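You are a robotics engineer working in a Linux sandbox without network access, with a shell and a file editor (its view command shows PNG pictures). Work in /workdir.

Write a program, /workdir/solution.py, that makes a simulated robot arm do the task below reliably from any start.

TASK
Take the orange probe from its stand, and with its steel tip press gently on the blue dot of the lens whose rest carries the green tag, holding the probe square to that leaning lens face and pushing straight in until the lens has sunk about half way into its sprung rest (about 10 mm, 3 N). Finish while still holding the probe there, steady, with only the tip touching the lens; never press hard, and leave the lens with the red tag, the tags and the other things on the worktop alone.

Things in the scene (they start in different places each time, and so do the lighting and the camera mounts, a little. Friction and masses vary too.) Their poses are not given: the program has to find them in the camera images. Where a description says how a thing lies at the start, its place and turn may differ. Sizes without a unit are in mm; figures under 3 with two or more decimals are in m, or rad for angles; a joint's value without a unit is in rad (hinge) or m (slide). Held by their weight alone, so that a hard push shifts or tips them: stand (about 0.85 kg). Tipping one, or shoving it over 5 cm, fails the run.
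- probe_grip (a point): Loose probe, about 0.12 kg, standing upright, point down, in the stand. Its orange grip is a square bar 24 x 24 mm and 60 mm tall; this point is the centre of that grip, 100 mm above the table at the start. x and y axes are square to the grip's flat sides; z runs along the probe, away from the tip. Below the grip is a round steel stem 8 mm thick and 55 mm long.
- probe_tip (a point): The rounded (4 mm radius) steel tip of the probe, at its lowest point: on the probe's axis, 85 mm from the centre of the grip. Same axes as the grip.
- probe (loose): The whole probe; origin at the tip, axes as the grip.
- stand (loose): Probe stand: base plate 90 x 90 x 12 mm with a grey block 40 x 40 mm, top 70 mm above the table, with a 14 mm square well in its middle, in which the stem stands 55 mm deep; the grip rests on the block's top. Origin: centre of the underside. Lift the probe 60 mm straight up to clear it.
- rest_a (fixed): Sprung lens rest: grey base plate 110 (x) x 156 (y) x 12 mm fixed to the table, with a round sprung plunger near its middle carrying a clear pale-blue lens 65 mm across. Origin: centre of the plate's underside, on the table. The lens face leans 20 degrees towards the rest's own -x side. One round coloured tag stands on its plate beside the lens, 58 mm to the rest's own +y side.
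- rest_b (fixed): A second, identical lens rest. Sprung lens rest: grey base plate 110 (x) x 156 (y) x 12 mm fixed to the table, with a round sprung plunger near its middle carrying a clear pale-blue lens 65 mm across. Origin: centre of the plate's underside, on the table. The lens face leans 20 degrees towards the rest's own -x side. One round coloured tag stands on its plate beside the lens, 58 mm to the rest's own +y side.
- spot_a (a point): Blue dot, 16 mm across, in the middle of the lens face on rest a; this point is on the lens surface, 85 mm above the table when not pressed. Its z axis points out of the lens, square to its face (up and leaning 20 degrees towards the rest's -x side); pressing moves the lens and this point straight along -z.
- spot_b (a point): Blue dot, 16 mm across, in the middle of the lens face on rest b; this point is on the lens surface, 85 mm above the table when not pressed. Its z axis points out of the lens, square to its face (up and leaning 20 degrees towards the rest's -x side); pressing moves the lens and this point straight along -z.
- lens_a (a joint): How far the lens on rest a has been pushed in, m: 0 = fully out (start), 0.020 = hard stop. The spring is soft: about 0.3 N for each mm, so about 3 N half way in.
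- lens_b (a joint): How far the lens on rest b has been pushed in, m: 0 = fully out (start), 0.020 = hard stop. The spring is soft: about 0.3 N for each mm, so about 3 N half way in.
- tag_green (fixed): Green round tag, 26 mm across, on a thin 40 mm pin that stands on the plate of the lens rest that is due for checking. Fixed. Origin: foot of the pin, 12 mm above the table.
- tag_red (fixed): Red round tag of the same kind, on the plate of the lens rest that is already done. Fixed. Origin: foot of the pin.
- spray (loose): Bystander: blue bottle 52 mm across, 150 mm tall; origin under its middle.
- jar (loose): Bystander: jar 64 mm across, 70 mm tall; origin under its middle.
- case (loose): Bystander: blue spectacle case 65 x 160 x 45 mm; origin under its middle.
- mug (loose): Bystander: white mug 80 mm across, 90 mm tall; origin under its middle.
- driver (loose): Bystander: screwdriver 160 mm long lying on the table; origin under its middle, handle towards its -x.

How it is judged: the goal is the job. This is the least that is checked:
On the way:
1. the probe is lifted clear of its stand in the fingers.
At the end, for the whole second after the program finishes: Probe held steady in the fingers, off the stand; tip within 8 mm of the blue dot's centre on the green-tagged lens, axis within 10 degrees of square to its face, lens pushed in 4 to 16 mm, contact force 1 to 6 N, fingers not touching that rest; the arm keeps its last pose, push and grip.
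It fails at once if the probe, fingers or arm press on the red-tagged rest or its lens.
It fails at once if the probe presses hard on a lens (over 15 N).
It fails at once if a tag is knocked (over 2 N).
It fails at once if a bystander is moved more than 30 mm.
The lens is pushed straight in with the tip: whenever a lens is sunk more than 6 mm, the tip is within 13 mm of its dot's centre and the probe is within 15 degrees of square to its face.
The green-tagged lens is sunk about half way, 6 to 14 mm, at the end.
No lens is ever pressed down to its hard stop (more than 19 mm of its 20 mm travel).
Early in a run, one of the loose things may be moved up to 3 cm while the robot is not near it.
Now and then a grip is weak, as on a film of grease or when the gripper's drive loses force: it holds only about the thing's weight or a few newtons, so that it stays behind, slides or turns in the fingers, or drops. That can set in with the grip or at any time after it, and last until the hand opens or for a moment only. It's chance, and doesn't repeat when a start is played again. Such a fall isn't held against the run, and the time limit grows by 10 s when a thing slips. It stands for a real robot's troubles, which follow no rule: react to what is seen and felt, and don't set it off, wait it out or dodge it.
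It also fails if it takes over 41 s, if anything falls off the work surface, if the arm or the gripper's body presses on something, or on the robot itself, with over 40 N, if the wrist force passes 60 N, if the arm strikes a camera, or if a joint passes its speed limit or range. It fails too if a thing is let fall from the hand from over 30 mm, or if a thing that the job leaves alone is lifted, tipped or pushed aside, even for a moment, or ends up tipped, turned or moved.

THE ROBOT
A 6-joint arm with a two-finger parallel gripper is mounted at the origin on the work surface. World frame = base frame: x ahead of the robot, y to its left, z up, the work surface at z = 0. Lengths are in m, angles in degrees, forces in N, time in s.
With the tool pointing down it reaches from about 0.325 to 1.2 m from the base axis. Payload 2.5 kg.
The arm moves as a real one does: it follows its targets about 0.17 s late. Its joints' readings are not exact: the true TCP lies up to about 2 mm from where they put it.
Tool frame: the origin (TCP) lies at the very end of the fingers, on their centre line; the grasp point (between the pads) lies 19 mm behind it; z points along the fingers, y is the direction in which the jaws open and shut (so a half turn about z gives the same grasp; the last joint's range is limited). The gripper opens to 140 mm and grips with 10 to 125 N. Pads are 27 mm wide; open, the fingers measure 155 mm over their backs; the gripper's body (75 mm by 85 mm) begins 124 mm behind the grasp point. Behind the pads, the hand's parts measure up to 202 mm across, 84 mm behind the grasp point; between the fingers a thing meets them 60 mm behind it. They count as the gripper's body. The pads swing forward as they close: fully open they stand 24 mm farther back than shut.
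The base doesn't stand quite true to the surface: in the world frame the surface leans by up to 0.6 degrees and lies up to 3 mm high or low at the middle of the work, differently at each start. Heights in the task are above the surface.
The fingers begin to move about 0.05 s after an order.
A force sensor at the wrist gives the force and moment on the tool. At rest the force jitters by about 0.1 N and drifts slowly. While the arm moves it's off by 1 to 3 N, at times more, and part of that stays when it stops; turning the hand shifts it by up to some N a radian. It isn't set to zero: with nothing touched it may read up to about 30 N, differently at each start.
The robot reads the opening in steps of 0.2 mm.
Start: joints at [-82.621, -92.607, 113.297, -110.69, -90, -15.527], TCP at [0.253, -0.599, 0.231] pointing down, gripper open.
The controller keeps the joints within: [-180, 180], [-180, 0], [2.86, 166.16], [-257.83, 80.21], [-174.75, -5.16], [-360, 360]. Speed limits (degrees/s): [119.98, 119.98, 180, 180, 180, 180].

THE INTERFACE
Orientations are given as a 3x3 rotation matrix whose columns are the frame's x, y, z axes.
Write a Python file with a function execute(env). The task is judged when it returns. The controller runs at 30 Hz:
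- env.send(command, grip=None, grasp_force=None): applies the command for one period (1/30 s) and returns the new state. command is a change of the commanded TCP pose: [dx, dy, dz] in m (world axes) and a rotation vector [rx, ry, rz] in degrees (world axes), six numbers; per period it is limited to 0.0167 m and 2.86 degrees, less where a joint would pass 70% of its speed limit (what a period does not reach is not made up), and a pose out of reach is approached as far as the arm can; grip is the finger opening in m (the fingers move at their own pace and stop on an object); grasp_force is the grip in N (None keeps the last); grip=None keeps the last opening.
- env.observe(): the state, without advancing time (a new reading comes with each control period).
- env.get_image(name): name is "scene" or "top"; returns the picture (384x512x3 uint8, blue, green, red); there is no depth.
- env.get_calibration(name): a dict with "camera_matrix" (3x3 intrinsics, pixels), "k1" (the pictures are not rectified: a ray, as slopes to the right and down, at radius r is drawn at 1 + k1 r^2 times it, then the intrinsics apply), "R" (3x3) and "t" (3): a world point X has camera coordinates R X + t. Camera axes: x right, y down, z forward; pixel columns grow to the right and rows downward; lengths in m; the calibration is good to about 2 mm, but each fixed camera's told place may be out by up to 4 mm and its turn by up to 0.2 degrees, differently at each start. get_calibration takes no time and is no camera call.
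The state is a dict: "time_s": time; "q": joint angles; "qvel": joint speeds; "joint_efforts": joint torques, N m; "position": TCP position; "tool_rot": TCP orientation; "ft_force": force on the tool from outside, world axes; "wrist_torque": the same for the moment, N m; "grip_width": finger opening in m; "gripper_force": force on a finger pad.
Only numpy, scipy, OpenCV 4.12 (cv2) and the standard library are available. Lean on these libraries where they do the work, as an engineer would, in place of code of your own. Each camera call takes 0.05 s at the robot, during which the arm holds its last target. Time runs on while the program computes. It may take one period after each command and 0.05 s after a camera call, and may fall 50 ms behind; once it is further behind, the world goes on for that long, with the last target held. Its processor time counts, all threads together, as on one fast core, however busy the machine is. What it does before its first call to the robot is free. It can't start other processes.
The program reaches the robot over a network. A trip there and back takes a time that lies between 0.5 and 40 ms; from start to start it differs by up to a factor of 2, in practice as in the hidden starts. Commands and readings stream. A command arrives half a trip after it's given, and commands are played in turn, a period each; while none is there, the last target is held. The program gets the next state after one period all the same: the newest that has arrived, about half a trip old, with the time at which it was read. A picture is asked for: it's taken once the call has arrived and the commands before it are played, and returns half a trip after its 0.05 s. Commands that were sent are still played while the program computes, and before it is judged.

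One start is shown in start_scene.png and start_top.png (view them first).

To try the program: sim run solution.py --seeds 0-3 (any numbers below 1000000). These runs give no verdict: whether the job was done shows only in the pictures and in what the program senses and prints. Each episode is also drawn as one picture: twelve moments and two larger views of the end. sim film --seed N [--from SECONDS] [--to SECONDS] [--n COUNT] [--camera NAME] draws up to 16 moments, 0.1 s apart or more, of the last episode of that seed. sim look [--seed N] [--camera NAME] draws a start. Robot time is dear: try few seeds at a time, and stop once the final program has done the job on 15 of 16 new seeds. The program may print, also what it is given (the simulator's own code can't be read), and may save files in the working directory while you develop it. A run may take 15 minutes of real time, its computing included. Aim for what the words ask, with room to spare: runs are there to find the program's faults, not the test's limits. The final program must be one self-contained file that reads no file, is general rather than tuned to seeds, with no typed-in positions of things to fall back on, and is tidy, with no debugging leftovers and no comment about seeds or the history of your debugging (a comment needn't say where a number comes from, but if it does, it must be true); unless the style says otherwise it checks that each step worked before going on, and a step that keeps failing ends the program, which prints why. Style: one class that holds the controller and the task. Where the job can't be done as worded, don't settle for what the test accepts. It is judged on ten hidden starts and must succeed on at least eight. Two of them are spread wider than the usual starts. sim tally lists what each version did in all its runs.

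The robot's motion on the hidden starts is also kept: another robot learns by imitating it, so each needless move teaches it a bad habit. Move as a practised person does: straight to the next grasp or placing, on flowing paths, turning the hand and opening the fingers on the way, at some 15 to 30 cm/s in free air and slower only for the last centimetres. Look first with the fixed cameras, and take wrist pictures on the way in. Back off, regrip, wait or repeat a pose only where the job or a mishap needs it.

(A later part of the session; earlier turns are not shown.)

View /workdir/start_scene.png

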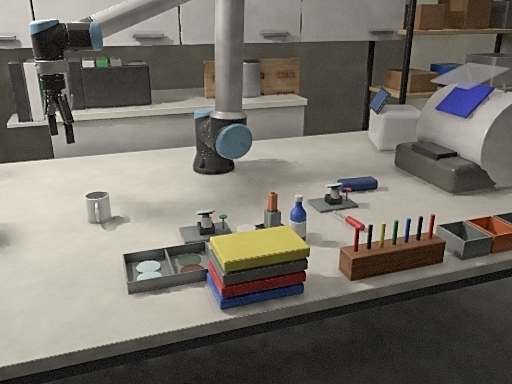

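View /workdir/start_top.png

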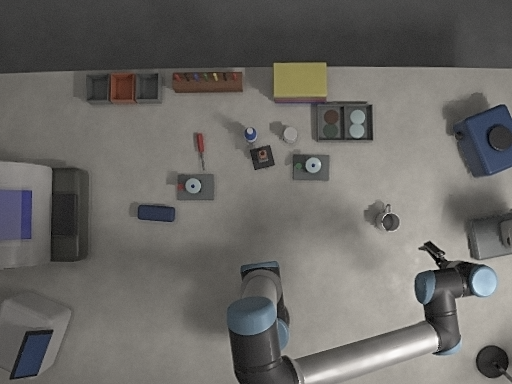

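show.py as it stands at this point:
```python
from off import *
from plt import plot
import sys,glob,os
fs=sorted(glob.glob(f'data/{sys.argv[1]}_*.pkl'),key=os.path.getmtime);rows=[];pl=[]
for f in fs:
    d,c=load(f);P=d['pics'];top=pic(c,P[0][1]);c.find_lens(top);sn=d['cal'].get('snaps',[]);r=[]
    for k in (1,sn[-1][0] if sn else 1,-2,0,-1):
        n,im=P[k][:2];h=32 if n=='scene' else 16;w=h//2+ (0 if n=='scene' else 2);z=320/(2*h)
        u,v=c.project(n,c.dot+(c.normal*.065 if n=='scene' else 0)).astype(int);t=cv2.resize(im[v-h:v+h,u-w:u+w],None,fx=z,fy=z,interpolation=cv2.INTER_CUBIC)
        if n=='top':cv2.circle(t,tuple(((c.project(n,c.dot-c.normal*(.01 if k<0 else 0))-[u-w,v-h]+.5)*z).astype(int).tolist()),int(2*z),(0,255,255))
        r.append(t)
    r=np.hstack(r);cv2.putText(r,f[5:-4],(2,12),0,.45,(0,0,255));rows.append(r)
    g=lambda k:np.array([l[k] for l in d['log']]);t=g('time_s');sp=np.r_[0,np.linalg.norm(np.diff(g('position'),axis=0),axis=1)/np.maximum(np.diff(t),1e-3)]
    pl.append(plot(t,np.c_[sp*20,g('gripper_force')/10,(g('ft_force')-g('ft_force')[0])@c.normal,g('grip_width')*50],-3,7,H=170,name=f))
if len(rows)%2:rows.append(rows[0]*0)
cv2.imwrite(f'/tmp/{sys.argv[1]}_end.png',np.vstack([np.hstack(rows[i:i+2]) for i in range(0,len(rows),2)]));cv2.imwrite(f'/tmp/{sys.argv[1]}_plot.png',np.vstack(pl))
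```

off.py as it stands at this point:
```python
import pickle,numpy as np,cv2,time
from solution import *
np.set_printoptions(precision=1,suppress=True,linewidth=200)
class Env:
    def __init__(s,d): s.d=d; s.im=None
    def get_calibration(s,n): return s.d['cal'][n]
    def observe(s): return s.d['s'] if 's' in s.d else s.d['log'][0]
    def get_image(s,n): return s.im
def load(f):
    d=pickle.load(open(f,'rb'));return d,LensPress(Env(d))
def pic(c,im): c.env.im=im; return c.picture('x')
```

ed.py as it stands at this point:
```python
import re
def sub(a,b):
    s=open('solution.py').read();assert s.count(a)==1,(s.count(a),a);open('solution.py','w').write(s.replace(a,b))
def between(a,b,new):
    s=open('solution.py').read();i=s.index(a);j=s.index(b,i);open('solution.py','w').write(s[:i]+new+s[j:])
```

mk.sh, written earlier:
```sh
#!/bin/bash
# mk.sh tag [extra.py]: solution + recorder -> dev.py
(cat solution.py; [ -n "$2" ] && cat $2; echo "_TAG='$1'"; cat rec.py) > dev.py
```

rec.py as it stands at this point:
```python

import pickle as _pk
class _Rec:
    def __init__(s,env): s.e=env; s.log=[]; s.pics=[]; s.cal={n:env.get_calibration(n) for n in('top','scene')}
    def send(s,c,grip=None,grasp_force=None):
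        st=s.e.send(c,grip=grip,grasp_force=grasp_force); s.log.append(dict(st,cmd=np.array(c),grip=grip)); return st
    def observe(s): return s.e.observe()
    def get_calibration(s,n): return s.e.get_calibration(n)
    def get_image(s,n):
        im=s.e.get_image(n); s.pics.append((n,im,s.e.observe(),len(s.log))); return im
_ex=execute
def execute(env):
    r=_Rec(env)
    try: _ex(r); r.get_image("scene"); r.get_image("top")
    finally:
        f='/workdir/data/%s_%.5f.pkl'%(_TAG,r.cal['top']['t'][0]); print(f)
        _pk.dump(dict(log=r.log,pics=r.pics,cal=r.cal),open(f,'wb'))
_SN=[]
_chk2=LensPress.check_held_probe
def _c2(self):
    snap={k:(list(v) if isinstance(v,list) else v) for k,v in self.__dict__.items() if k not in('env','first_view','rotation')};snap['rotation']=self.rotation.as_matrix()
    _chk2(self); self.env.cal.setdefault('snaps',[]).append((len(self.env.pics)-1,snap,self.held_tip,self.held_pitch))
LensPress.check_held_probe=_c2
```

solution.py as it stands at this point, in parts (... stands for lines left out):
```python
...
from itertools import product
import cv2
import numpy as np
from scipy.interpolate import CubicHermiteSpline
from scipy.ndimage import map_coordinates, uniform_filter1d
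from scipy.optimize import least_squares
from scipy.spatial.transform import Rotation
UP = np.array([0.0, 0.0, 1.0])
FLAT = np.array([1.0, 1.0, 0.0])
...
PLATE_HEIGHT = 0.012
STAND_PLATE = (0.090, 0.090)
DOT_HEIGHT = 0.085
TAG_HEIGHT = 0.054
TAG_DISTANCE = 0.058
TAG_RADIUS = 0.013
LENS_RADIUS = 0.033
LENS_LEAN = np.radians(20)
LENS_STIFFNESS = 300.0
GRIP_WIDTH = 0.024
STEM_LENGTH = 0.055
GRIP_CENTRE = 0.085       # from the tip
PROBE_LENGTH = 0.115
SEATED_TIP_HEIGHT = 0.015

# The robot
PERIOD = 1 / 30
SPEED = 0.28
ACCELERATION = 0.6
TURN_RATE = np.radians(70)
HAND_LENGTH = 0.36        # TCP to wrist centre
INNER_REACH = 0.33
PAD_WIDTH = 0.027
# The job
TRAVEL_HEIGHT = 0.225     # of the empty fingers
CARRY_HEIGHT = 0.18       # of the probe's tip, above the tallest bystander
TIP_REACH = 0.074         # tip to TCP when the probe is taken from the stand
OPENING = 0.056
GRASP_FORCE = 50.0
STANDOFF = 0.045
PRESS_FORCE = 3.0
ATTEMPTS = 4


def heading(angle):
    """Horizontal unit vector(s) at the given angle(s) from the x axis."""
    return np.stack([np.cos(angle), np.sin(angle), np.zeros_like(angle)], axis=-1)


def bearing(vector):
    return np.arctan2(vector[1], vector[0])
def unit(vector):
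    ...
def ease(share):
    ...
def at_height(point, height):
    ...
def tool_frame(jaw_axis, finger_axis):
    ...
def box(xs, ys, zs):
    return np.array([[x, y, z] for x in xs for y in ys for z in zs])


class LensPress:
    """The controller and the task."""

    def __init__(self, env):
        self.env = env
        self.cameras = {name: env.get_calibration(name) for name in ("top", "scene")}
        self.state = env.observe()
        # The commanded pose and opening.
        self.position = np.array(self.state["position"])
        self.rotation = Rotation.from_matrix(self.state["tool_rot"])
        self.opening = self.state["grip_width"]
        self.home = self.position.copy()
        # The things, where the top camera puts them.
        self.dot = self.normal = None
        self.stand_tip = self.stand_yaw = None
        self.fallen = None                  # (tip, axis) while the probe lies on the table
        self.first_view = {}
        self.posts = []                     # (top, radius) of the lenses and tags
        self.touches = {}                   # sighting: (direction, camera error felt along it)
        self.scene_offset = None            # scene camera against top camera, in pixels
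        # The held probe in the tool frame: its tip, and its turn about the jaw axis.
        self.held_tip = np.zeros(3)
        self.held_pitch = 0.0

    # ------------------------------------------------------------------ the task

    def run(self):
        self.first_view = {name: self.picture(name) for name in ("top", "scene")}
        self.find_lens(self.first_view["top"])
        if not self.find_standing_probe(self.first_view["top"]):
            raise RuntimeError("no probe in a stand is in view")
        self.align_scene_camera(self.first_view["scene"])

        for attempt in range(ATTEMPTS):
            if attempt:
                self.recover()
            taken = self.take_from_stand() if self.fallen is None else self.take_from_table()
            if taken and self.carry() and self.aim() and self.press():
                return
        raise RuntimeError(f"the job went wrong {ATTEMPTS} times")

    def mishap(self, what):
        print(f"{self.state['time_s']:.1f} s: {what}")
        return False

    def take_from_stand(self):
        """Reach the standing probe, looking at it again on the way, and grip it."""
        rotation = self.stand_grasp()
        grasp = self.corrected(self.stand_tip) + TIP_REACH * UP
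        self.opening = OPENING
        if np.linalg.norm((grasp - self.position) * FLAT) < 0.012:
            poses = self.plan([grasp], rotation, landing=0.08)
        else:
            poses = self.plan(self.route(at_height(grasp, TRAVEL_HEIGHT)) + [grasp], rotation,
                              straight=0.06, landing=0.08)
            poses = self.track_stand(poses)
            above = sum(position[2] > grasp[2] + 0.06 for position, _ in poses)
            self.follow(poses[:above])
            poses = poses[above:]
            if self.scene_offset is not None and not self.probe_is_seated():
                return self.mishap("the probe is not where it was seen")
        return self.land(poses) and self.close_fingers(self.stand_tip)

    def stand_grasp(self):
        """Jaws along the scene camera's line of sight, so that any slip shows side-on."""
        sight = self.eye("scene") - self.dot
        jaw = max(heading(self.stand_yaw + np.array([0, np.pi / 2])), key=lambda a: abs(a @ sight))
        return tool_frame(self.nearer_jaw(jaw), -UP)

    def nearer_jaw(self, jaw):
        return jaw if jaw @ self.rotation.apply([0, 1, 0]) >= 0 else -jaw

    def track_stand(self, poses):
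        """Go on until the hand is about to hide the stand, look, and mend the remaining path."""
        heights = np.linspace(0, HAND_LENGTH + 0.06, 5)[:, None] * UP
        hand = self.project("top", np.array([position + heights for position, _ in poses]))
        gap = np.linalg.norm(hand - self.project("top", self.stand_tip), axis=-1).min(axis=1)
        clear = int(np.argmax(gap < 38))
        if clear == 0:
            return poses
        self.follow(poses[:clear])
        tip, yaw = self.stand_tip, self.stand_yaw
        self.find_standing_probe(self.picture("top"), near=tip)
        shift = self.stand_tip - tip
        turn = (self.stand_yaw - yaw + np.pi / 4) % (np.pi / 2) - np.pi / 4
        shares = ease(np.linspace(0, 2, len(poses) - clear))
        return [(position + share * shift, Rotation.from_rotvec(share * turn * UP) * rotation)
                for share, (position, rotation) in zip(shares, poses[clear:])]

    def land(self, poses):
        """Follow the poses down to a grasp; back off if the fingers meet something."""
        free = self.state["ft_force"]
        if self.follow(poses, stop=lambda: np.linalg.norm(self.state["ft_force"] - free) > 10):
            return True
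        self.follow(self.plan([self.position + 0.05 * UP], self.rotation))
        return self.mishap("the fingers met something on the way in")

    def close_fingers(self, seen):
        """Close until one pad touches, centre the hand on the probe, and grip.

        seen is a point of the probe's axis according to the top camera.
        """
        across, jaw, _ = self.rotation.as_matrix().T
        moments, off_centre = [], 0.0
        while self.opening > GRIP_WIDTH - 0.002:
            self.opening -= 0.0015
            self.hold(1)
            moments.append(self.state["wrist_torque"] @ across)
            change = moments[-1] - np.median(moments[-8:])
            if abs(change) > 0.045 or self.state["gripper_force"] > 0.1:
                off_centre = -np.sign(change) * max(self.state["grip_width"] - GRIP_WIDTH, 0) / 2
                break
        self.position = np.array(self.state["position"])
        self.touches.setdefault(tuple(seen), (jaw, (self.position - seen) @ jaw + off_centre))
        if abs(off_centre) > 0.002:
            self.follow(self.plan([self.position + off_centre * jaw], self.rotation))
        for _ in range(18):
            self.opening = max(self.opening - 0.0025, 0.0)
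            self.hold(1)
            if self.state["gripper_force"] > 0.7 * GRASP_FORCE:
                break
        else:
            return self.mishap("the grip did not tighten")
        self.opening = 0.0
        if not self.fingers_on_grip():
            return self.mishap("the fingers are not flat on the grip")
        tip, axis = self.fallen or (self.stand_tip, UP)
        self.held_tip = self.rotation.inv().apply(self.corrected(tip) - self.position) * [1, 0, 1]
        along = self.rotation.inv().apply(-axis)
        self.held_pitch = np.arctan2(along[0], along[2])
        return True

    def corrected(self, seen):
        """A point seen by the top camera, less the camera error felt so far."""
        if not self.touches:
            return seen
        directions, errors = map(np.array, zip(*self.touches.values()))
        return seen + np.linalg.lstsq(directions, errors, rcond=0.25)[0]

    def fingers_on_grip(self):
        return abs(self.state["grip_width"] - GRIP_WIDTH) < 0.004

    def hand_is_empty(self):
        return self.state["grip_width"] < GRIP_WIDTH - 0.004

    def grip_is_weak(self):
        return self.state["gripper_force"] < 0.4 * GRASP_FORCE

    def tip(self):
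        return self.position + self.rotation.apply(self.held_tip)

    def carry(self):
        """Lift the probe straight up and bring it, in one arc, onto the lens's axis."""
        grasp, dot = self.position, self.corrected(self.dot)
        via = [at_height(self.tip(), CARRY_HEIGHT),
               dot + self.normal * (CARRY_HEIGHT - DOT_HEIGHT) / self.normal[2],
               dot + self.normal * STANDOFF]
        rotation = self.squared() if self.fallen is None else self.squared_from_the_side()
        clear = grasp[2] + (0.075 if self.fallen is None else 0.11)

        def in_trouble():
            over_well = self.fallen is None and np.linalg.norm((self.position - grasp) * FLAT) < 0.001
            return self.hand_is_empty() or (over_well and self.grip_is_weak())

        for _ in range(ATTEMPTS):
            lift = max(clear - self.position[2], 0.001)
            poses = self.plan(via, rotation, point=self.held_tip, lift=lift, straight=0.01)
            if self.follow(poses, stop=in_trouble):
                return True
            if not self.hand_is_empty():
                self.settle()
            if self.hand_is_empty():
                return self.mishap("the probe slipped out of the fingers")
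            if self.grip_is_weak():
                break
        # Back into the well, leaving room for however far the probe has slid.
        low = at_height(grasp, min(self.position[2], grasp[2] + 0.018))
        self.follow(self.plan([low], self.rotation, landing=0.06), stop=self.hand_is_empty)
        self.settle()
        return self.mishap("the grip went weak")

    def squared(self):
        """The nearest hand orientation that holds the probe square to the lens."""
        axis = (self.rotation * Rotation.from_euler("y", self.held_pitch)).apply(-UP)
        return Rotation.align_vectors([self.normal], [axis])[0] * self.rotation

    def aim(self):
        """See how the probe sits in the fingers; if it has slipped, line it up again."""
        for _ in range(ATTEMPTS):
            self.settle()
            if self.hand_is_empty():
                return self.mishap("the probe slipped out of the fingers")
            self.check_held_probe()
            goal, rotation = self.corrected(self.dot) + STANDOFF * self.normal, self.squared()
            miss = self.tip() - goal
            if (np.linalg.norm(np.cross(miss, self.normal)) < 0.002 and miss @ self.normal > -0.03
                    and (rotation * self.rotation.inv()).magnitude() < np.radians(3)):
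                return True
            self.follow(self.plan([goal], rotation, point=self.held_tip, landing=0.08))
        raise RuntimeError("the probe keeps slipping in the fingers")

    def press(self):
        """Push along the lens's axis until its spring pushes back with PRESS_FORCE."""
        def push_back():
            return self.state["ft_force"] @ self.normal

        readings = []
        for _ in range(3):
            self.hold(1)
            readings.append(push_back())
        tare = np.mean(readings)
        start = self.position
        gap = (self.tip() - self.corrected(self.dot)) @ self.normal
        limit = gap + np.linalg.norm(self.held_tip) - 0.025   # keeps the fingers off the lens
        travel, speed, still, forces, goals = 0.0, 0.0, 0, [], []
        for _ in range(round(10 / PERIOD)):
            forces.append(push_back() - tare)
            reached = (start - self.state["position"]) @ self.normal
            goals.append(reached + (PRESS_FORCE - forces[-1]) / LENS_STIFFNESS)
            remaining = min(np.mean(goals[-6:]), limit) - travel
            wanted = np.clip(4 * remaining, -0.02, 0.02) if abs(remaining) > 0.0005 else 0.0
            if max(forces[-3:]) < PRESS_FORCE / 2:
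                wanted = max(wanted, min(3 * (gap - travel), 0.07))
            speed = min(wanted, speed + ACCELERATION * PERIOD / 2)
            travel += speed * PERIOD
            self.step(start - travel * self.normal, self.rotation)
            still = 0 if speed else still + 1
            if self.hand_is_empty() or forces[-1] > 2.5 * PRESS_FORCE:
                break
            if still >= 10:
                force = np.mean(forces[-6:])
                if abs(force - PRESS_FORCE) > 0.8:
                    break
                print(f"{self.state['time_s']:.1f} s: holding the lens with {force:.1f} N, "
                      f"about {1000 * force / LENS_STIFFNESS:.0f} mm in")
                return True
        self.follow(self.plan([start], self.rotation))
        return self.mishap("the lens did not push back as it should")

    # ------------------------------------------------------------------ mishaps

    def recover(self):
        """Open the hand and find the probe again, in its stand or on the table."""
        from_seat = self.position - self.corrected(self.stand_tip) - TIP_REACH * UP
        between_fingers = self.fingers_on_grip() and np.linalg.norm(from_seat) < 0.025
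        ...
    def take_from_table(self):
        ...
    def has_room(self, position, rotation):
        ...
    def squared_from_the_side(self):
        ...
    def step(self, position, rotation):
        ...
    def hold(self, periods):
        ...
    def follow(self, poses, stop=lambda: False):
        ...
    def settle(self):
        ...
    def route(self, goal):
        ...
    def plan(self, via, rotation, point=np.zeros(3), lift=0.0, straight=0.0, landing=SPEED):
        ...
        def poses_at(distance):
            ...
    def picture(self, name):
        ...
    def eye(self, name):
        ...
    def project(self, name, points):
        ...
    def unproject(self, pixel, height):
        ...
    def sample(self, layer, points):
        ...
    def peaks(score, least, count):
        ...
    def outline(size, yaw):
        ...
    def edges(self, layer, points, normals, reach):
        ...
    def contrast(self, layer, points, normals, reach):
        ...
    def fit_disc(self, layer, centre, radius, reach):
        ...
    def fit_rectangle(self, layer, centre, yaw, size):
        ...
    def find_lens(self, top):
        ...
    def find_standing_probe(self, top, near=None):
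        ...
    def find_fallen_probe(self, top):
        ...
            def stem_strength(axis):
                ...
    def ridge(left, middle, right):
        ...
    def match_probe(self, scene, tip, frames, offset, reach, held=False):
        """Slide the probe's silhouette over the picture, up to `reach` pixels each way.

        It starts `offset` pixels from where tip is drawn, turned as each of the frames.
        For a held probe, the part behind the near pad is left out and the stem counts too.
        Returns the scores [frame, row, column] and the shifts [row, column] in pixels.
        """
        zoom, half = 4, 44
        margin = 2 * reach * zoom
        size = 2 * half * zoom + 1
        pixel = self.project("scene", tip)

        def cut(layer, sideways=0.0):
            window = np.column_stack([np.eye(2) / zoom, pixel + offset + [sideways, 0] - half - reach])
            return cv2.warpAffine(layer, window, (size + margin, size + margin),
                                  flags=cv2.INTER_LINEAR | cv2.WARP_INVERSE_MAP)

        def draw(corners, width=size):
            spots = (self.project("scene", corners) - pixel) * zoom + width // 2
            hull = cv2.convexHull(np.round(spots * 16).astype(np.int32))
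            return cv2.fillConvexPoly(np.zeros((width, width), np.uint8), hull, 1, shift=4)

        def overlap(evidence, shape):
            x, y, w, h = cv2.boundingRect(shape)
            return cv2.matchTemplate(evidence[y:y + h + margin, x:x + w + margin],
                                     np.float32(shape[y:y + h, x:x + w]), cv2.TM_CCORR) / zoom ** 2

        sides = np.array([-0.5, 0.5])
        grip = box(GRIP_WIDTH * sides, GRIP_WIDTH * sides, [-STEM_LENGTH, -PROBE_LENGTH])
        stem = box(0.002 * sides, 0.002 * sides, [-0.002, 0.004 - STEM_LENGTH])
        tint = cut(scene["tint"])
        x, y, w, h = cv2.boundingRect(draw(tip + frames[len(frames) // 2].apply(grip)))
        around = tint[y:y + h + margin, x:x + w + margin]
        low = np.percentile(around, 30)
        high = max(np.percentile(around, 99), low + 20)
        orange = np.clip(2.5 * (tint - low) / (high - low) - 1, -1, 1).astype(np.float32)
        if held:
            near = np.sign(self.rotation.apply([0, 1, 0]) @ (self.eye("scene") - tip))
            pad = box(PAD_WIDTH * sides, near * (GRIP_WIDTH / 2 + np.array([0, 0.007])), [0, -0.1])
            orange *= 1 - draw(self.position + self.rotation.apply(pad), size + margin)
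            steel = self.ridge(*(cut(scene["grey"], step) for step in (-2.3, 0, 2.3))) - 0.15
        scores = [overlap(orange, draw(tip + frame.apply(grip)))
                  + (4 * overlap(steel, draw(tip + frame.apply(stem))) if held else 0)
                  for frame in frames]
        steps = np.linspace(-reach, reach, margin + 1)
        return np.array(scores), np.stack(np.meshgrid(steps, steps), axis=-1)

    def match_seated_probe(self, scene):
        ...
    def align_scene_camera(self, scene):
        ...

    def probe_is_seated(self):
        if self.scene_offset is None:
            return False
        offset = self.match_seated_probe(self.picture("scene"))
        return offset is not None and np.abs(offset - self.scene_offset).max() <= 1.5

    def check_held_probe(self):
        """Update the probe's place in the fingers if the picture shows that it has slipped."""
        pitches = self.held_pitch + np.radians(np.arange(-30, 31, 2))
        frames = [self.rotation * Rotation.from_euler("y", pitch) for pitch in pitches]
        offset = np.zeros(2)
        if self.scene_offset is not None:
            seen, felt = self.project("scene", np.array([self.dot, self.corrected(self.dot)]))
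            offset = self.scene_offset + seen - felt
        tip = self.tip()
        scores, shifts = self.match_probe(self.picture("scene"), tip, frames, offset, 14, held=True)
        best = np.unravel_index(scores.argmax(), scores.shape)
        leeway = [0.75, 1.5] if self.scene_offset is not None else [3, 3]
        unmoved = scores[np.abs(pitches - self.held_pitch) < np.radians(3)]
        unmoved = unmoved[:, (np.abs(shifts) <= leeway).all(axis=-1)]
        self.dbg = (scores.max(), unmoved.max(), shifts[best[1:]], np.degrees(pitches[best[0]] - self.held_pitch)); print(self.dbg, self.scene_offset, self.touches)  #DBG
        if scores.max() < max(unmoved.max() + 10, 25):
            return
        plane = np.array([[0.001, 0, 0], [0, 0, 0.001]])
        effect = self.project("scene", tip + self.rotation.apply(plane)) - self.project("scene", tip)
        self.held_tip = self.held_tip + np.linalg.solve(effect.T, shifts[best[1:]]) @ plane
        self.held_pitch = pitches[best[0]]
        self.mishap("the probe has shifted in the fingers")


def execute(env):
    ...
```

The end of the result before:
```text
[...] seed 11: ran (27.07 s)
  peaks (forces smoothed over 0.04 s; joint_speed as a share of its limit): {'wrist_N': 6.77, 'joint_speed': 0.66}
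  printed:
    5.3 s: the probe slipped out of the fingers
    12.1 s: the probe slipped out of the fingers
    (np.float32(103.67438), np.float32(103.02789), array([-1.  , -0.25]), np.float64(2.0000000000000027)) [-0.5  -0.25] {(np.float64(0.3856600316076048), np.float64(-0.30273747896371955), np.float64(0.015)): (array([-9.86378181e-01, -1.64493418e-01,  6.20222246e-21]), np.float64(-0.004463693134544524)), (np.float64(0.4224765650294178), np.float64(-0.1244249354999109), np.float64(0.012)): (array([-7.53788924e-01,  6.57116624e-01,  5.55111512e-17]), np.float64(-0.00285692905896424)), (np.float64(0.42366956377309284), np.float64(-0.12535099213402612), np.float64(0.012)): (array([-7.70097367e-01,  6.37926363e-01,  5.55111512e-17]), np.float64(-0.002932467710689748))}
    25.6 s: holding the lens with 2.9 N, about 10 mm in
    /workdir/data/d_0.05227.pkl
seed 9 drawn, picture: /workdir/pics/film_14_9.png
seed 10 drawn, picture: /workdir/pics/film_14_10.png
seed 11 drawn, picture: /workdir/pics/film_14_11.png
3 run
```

```bash
cd /workdir; python3 show.py d; sed -i 's/print(self.dbg, self.scene_offset, self.touches)/print([np.round(x,1).tolist() for x in self.dbg], self.scene_offset, [round(float(t[1])*1e3,1) for t in self.touches.values()])/' solution.py
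```

View /workdir/pics/film_14_9.png

View /tmp/d_end.png

View /tmp/d_plot.png

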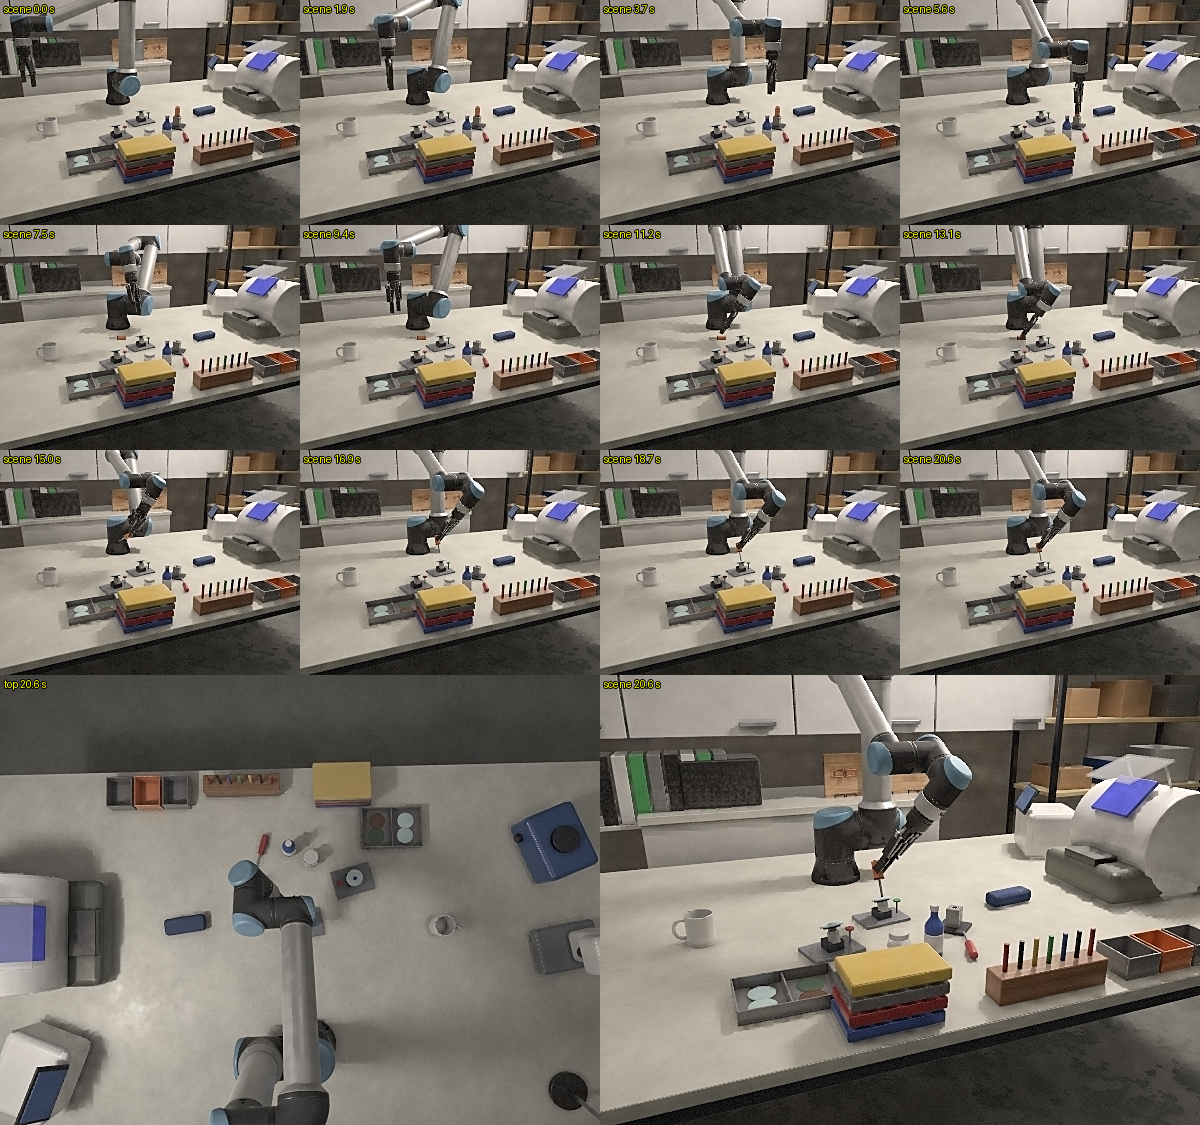

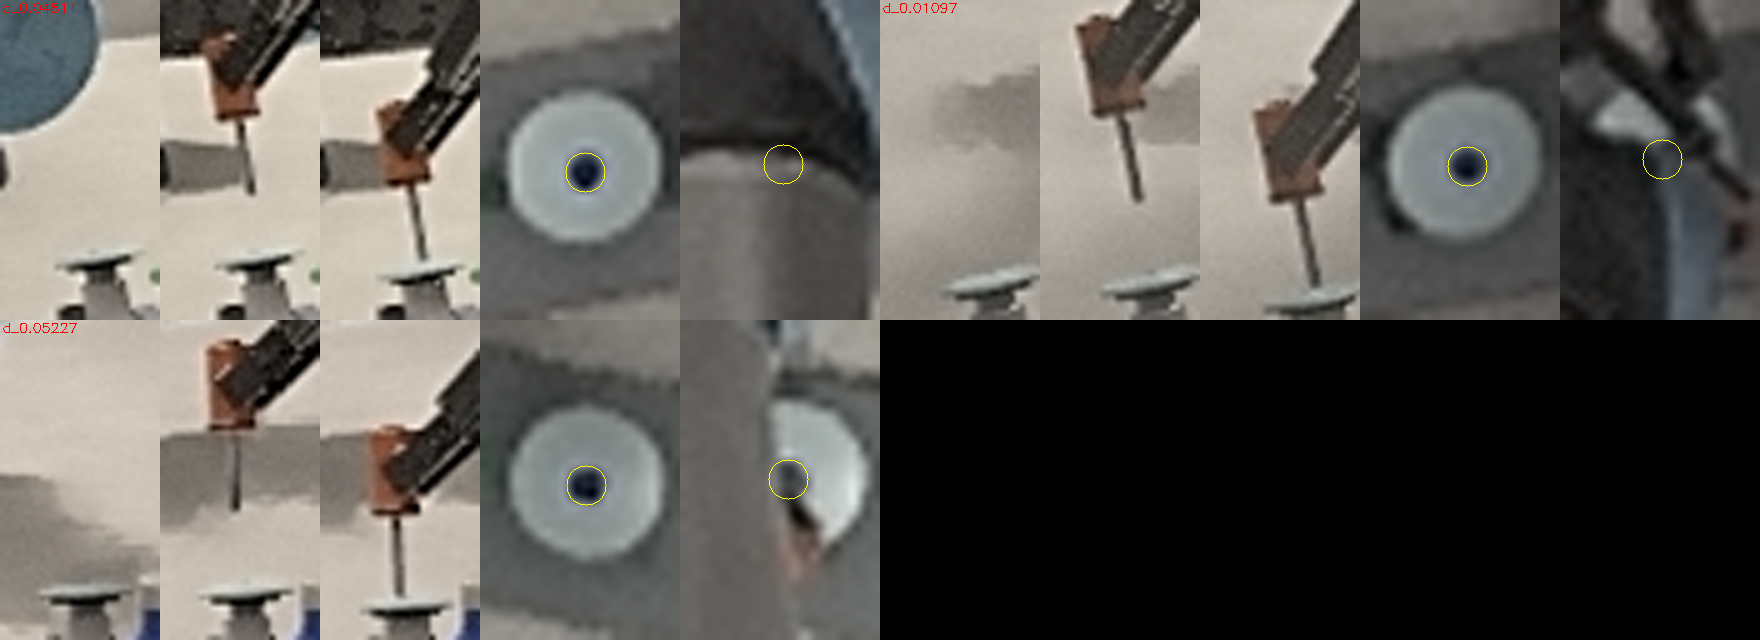

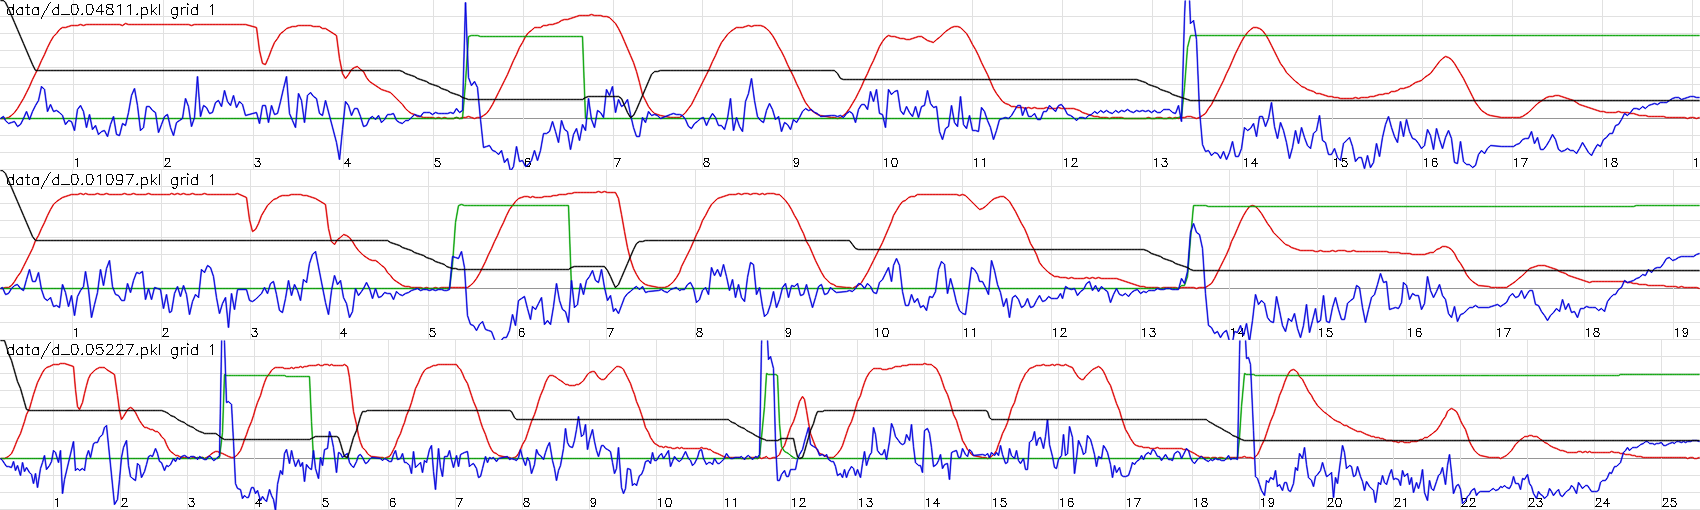

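```bash
cd /workdir; (cat inj.py; echo "_WHEN=lambda s,n:np.linalg.norm(s.tip()-s.dot)<.075; _LEN=3; _OPEN=.0243") > i2.py; ./mk.sh s i2.py; sim run dev.py --seeds 12-13 | grep -v drawn
(cat inj.py; echo "_WHEN=lambda s,n:(s.tip()-s.dot)@s.normal<-.007 and np.linalg.norm(s.tip()-s.dot)<.03; _LEN=150; _OPEN=.02398") > i3.py; ./mk.sh s i3.py; sim run dev.py --seeds 14-15| grep -v drawn; python3 show.py s
```

View /tmp/s_end.png

View /tmp/s_plot.png

```text
seed 12: ran (13.07 s)
  peaks (forces smoothed over 0.04 s; joint_speed as a share of its limit): {'wrist_N': 2.8, 'joint_speed': 0.31}
  printed:
    [129.3000030517578, 102.30000305175781, [1.5, 4.5], -2.0] [-1.    1.75] [0.7]
    8.2 s: the probe has shifted in the fingers
    [127.19999694824219, 127.19999694824219, [0.0, 0.0], 0.0] [-1.    1.75] [0.7]
    11.6 s: holding the lens with 2.9 N, about 10 mm in
    /workdir/data/s_0.02719.pkl
seed 13: ran (13.87 s)
  peaks (forces smoothed over 0.04 s; joint_speed as a share of its limit): {'wrist_N': 3.11, 'joint_speed': 0.4}
  printed:
    [122.5, 67.80000305175781, [-1.5, 6.2], 4.0] [-1.   -0.25] [-0.0]
    8.6 s: the probe has shifted in the fingers
    [122.19999694824219, 122.19999694824219, [0.0, 0.2], 0.0] [-1.   -0.25] [-0.0]
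    12.4 s: holding the lens with 2.9 N, about 10 mm in
    /workdir/data/s_0.04398.pkl
2 run
seed 14: ran (17.17 s)
  peaks (forces smoothed over 0.04 s; joint_speed as a share of its limit): {'wrist_N': 3.48, 'joint_speed': 0.37}
  printed:
    [64.5, 62.900001525878906, [1.0, 0.8], -2.0] [-1.   -0.25] [-3.7]
    15.7 s: holding the lens with 2.9 N, about 10 mm in
    /workdir/data/s_0.01712.pkl
seed 15: ran (9.82 s)
  peaks (forces smoothed over 0.04 s; joint_speed as a share of its limit): {'wrist_N': 4.93, 'joint_speed': 0.27}
  printed:
    [99.4000015258789, 99.4000015258789, [0.5, -0.8], -2.0] [-0.5   1.75] [-1.2]
    8.4 s: holding the lens with 2.9 N, about 10 mm in
    /workdir/data/s_0.04445.pkl
2 run
```

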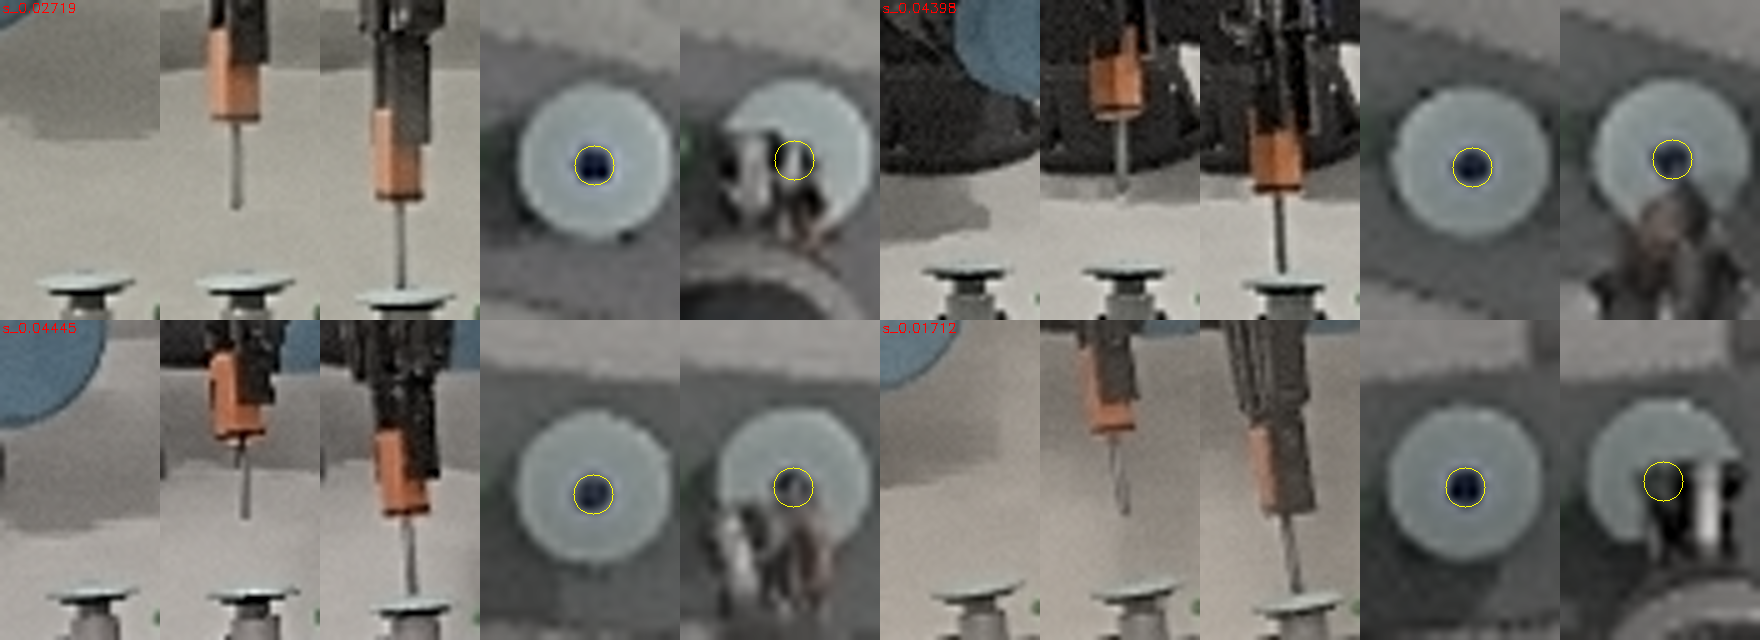

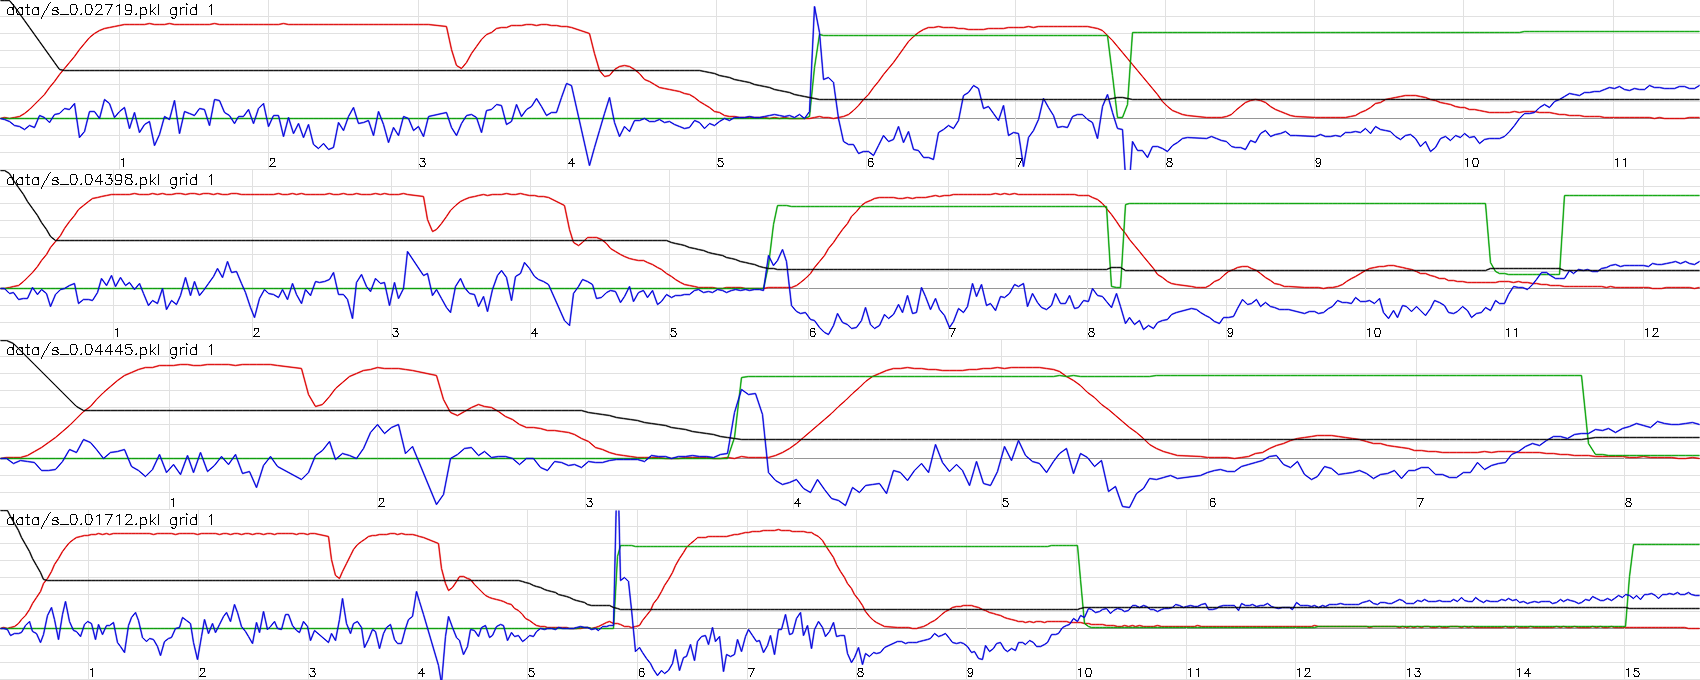

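```bash
cd /workdir; cat > meas.py <<'E'
from off import *
import sys,glob,os
fs=sorted(sum([glob.glob(f'data/{t}_*.pkl') for t in sys.argv[1:]],[]),key=os.path.getmtime);T=[]
for f in fs:
    d,c=load(f);P=d['pics'];top=pic(c,P[0][1]);c.find_lens(top);n=c.normal;lat=unit(np.cross(n,c.eye('scene')-c.dot))
    a,h=np.meshgrid(np.arange(-45,45.1,.5),np.arange(70,-40.1,-.5));uv=c.project('scene',c.dot+(a[...,None]*lat+h[...,None]*n)/1e3).astype(np.float32)
    A,B=[cv2.remap(P[k][1],uv[...,0],uv[...,1],cv2.INTER_CUBIC) for k in(1,-2)];a=a[0];h=h[:,0]
    gA,gB=[np.log(cv2.cvtColor(x,cv2.COLOR_BGR2GRAY)+20.) for x in(A,B)]
    # lens centre: symmetry axis of the dark neck in the first picture
    def edge(g,x0,lo,hi):
        p=-np.gradient(g[:,abs(a-x0)<9].mean(1));m=(h<hi)&(h>lo);i=np.where(m,p,-9).argmax();w=np.maximum(p[i-6:i+7],0)**2;return w@h[i-6:i+7]/w.sum()
    e0=edge(gA,0,-22,12);gx=np.gradient(gA[(h<e0-3)&(h>e0-11)].mean(0))
    x0=max((gx[i+k]-gx[i-k],a[i]) for i in range(66,115) for k in range(20,34))[1]
    e0=edge(gA,x0,-22,12);e1=edge(gB,x0,e0-19,e0-4)
    p=gB[(h>e1+12)&(h<e1+28)].mean(0);r=np.minimum(np.roll(p,13),np.roll(p,-13))-p;r=np.where(abs(a-x0)<14,np.maximum(r,0),0)**2;xs=r@a/r.sum()
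    s='sunk %.1f side %.1f'%(e0-e1,xs-x0);print(f,s)
    t=np.vstack([A[100:],B]);i=int((x0+45)*2);t[::6,i]=(0,255,255);cv2.putText(t,s,(2,134),0,.45,(255,0,255));cv2.putText(t,f[5:-4],(2,12),0,.45,(0,0,255));T.append(t)
while len(T)%8:T.append(T[0]*0)
cv2.imwrite('/tmp/meas.png',np.vstack([np.hstack(T[i:i+8]) for i in range(0,len(T),8)]))
E
python3 meas.py a d s
```

View /tmp/meas.png

```text
data/a_0.01652.pkl sunk 9.6 side -1.8
data/a_0.03874.pkl sunk 9.8 side 0.1
data/a_0.04079.pkl sunk 8.8 side 0.4
data/a_0.03850.pkl sunk 9.9 side -0.6
data/a_0.03504.pkl sunk 9.2 side 0.8
data/a_0.00750.pkl sunk 9.6 side 1.3
data/d_0.04811.pkl sunk 9.6 side 4.7
data/d_0.01097.pkl sunk 10.0 side 2.9
data/d_0.05227.pkl sunk 8.5 side -4.6
data/s_0.02719.pkl sunk 9.6 side -3.0
data/s_0.04398.pkl sunk 8.9 side -3.7
data/s_0.04445.pkl sunk 9.4 side 0.5
data/s_0.01712.pkl sunk 9.9 side 1.2
```

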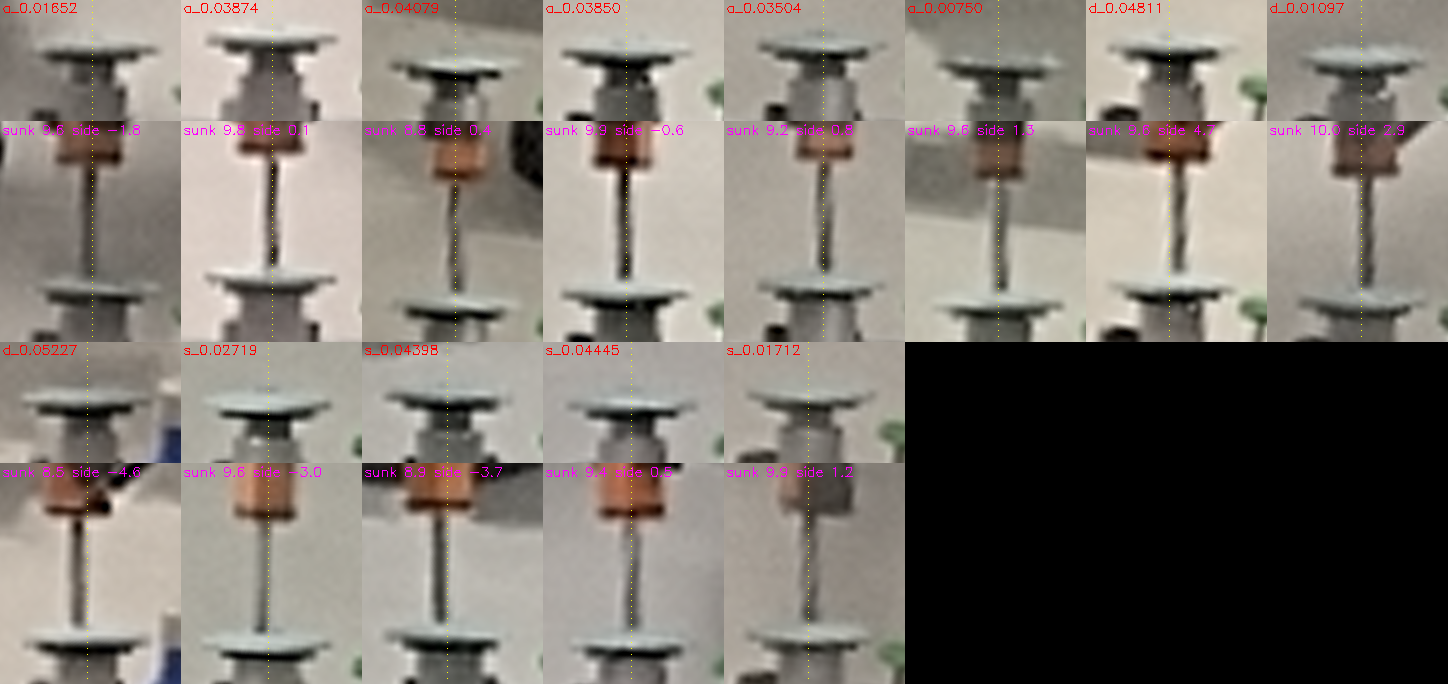

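```bash
cd /workdir; cat > e3.py <<'E'
from ed import *
sub('if taken and self.carry() and self.aim() and self.press():','if taken and self.carry() and self.press_lens():')
between('    def aim(self)','    # ------------------------------------------------------------------ mishaps','''    def press_lens(self):
        """Aim, push and check the outcome; False if the probe is lost on the way."""
        for tries_left in reversed(range(ATTEMPTS - 1)):
            force = self.push() if self.aim() else 0.0
            if self.hand_is_empty():
                return self.mishap("the probe slipped out of the fingers")
            self.check_held_probe(doubt=15)
            if abs(force - PRESS_FORCE) > PRESS_TOLERANCE:
                self.mishap(f"the lens pushes back with {force:.1f} N")
            elif not self.lined_up(0.006, np.radians(8)):
                self.mishap("the probe is no longer square on the dot")
            else:
                print(f"{self.state['time_s']:.1f} s: holding the lens with {force:.1f} N, "
                      f"about {1000 * force / LENS_STIFFNESS:.0f} mm in")
                return True
            if tries_left:
                self.follow(self.plan([self.position + (STANDOFF - self.gap()) * self.normal],
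                                      self.rotation))
        raise RuntimeError("the press keeps going wrong")

    def gap(self):
        """Distance of the tip from the face of the unpressed lens."""
        return (self.tip() - self.corrected(self.dot)) @ self.normal

    def lined_up(self, distance, angle):
        miss = np.cross(self.tip() - self.corrected(self.dot), self.normal)
        return (np.linalg.norm(miss) < distance
                and (self.squared() * self.rotation.inv()).magnitude() < angle)

    def aim(self):
        """See how the probe sits in the fingers; if it has slipped, line it up again."""
        for look in range(ATTEMPTS):
            self.settle()
            if self.hand_is_empty():
                return False
            # The stand sets the probe's place in the fingers well; the table does not.
            self.check_held_probe(doubt=10 if self.fallen is None or look else None)
            if self.lined_up(0.002, np.radians(3)) and self.gap() > 0.015:
                return True
            goal = self.corrected(self.dot) + max(self.gap(), 0.025) * self.normal
            self.follow(self.plan([goal], self.squared(), point=self.held_tip))
        raise RuntimeError("the probe keeps slipping in the fingers")

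    def push(self):
        """Move along the lens's axis until its spring gives PRESS_FORCE; returns the force held."""
        def push_back():
            return self.state["ft_force"] @ self.normal

        readings = []
        for _ in range(3):
            self.hold(1)
            readings.append(push_back())
        tare, start, gap = np.mean(readings), self.position, self.gap()
        limit = gap + np.linalg.norm(self.held_tip) - 0.025   # keeps the fingers off the lens
        travel, speed, still, forces, goals = 0.0, 0.0, 0, [], []
        for _ in range(round(8 / PERIOD)):
            # Each reading, with the spring's stiffness, says where the push should end.
            forces.append(push_back() - tare)
            reached = (start - self.state["position"]) @ self.normal
            goals.append(reached + (PRESS_FORCE - forces[-1]) / LENS_STIFFNESS)
            remaining = min(np.mean(goals[-6:]), limit) - travel
            # Past the lens's whole stroke the probe is sliding: more travel gains nothing.
            close_enough = 0.0005 if travel < gap + LENS_STROKE else 0.002
            wanted = np.clip(4 * remaining, -0.02, 0.02) if abs(remaining) > close_enough else 0.0
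            if travel < gap and max(forces[-3:]) < PRESS_FORCE / 2:
                wanted = max(wanted, min(3 * (gap - travel), 0.07))
            speed = min(wanted, speed + ACCELERATION * PERIOD / 2)
            travel += speed * PERIOD
            self.step(start - travel * self.normal, self.rotation)
            still = 0 if speed else still + 1
            if still >= 10 or self.hand_is_empty() or forces[-1] > 2.5 * PRESS_FORCE:
                break
        force = np.mean(forces[-6:]) if forces[-1] < 2 * PRESS_FORCE else forces[-1]
        slid = travel - gap - force / LENS_STIFFNESS
        if slid > 0.006:
            self.held_tip = self.held_tip + self.rotation.inv().apply(slid * self.normal)
        return force

''')
sub('PRESS_FORCE = 3.0\n','PRESS_FORCE = 3.0\nPRESS_TOLERANCE = 0.8\n')
sub('LENS_STIFFNESS = 300.0\n','LENS_STIFFNESS = 300.0\nLENS_STROKE = 0.020\n')
sub('''    def check_held_probe(self):
        """Update the probe's place in the fingers if the picture shows that it has slipped."""
''','''    def check_held_probe(self, doubt):
        """Update the probe's place in the fingers from a picture.

        The present place is kept unless another scores `doubt` higher; None takes the best.
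        """
''')
sub('''        if scores.max() < max(unmoved.max() + 10, 25):
            return
''','''        if scores.max() < 30:
            return
        if doubt is not None or self.scene_offset is None:
            if scores.max() <= unmoved.max() + (doubt or 0):
                return
            self.mishap("the probe has shifted in the fingers")
''')
sub('''        self.held_pitch = pitches[best[0]]
        self.mishap("the probe has shifted in the fingers")
''','''        self.held_pitch = pitches[best[0]]
''')
sub('pad = box(PAD_WIDTH * sides,','pad = box((PAD_WIDTH + EXTRA) * sides,')
sub('ATTEMPTS = 4\n','ATTEMPTS = 4\nEXTRA = 0\nSW = 4\n');sub('(4 * overlap','(SW * overlap')
E
python3 e3.py
sed -i 's/def _c2(self):/def _c2(self,doubt):/; s/_chk2(self);/_chk2(self,doubt);/' rec.py
cat > t4.py <<'E'
from off import *
import solution,glob,io,contextlib
truth={'a_0.01652':-1.8,'a_0.03874':.1,'a_0.04079':.4,'a_0.03850':-.6,'a_0.03504':.8,'a_0.00750':1.3,'d_0.04811':4.7,'d_0.01097':2.9,'d_0.05227':-4.6,'s_0.02719':-3,'s_0.04398':-3.7,'s_0.04445':.5,'s_0.01712':1.2}
for ex,sw in((0,4),(.008,4),(.014,4),(0,8),(.008,8),(.014,8)):
  solution.EXTRA=ex;solution.SW=sw;R=[]
  for f,tr in truth.items():
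    d,c=load(f'data/{f}.pkl');k,sn=d['cal']['snaps'][-1][:2];r=[]
    for kk in(k,-2):
        c.__dict__.update(sn);c.rotation=Rotation.from_matrix(sn['rotation']);c.position=d['pics'][kk][2]['position']
        if isinstance(c.touches,list):c.touches=dict(enumerate(c.touches))
        c.align_scene_camera(pic(c,d['pics'][1][1]));c.env.im=d['pics'][kk][1]
        with contextlib.redirect_stdout(io.StringIO()):c.check_held_probe(10)
        r+=[c.dbg[2][0]*3.3-tr,c.dbg[3],c.dbg[0]-c.dbg[1]]
    R.append(r)
  R=np.array(R);print(ex,sw,'rms',np.sqrt((R**2).mean(0)),'max',abs(R).max(0));print(R.T[[0,1,5]])
E
python3 t4.py
```

```text
0 4 rms [ 2.5  2.9  1.5  1.6  2.6 15.2] max [ 4.5  6.   4.4  2.9  4.  54.3]
[[ 3.5  1.5 -4.5 -2.7 -1.6 -1.3 -1.4 -0.4  1.3  3.   3.7  1.1  2.1]
 [-6.  -4.   4.   4.   2.   0.   2.   2.   2.   0.   0.  -2.  -2. ]
 [ 1.   2.4  1.3  0.   0.   0.   2.5  0.   7.5  0.   0.   0.  54.3]]
0.008 4 rms [ 2.5  2.8  1.2  1.6  2.5 13.8] max [ 4.5  6.   2.9  2.9  4.  49.1]
[[ 3.5  1.5 -4.5 -2.7 -0.8 -1.3 -1.4 -1.2  2.1  3.   3.7  1.1  2.1]
 [-6.  -4.   4.   4.   0.   0.   2.   0.   2.   0.   0.  -2.  -2. ]
 [ 1.   2.4  1.5  0.   0.   0.   2.4  0.   6.   0.   0.   0.  49.1]]
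0.014 4 rms [ 2.4  2.8  1.2  1.6  2.1 12.7] max [ 4.5  6.   2.9  2.9  4.  45.3]
[[ 3.5  1.5 -4.5 -2.7 -0.8 -1.3 -1.4 -1.2  2.1  1.4  3.7  1.1  2.1]
 [-6.  -4.   4.   4.   0.   0.   2.   0.   2.   2.   0.  -2.  -2. ]
 [ 1.   2.4  1.5  0.   0.   0.   2.3  0.   5.2  0.   0.   0.  45.3]]
0 8 rms [ 2.3  2.9  2.6  1.6  2.2 18.7] max [ 5.3  6.   8.1  2.9  4.  66.1]
[[ 2.6  1.5 -5.3 -1.  -1.6 -1.3 -0.6 -0.4  1.3  1.4  3.7  1.1  2.1]
 [-6.  -4.   4.   2.   2.   0.   4.   2.   0.   2.   0.  -2.  -2. ]
 [ 0.   3.3  2.3  0.   0.   0.   4.5  0.  11.3  0.   0.   0.  66.1]]
0.008 8 rms [ 2.4  2.8  1.8  1.6  2.1 17.2] max [ 5.3  6.   4.1  2.2  4.  60.9]
[[ 2.6  1.5 -5.3 -1.  -0.8  0.3 -3.1 -1.2  1.3  1.4  3.7  1.1  2.1]
 [-6.  -4.   4.   2.   0.  -4.  -2.   0.   0.   2.   0.  -2.  -2. ]
 [ 0.   3.3  1.   0.   0.   0.   4.3  0.   9.9  0.   0.   0.  60.9]]
0.014 8 rms [ 2.4  2.8  1.8  1.5  2.2 16.2] max [ 5.3  6.   4.1  2.2  4.  57.4]
[[ 2.6  1.5 -5.3 -1.  -0.8 -0.5 -3.1 -1.2  1.3  1.4  3.7  1.1  2.1]
 [-6.  -4.   4.   2.   0.  -4.  -2.   0.   0.   2.   0.  -2.  -2. ]
 [ 0.   3.3  1.9  0.   0.   0.   4.3  0.   9.1  0.   0.   0.  57.4]]
```

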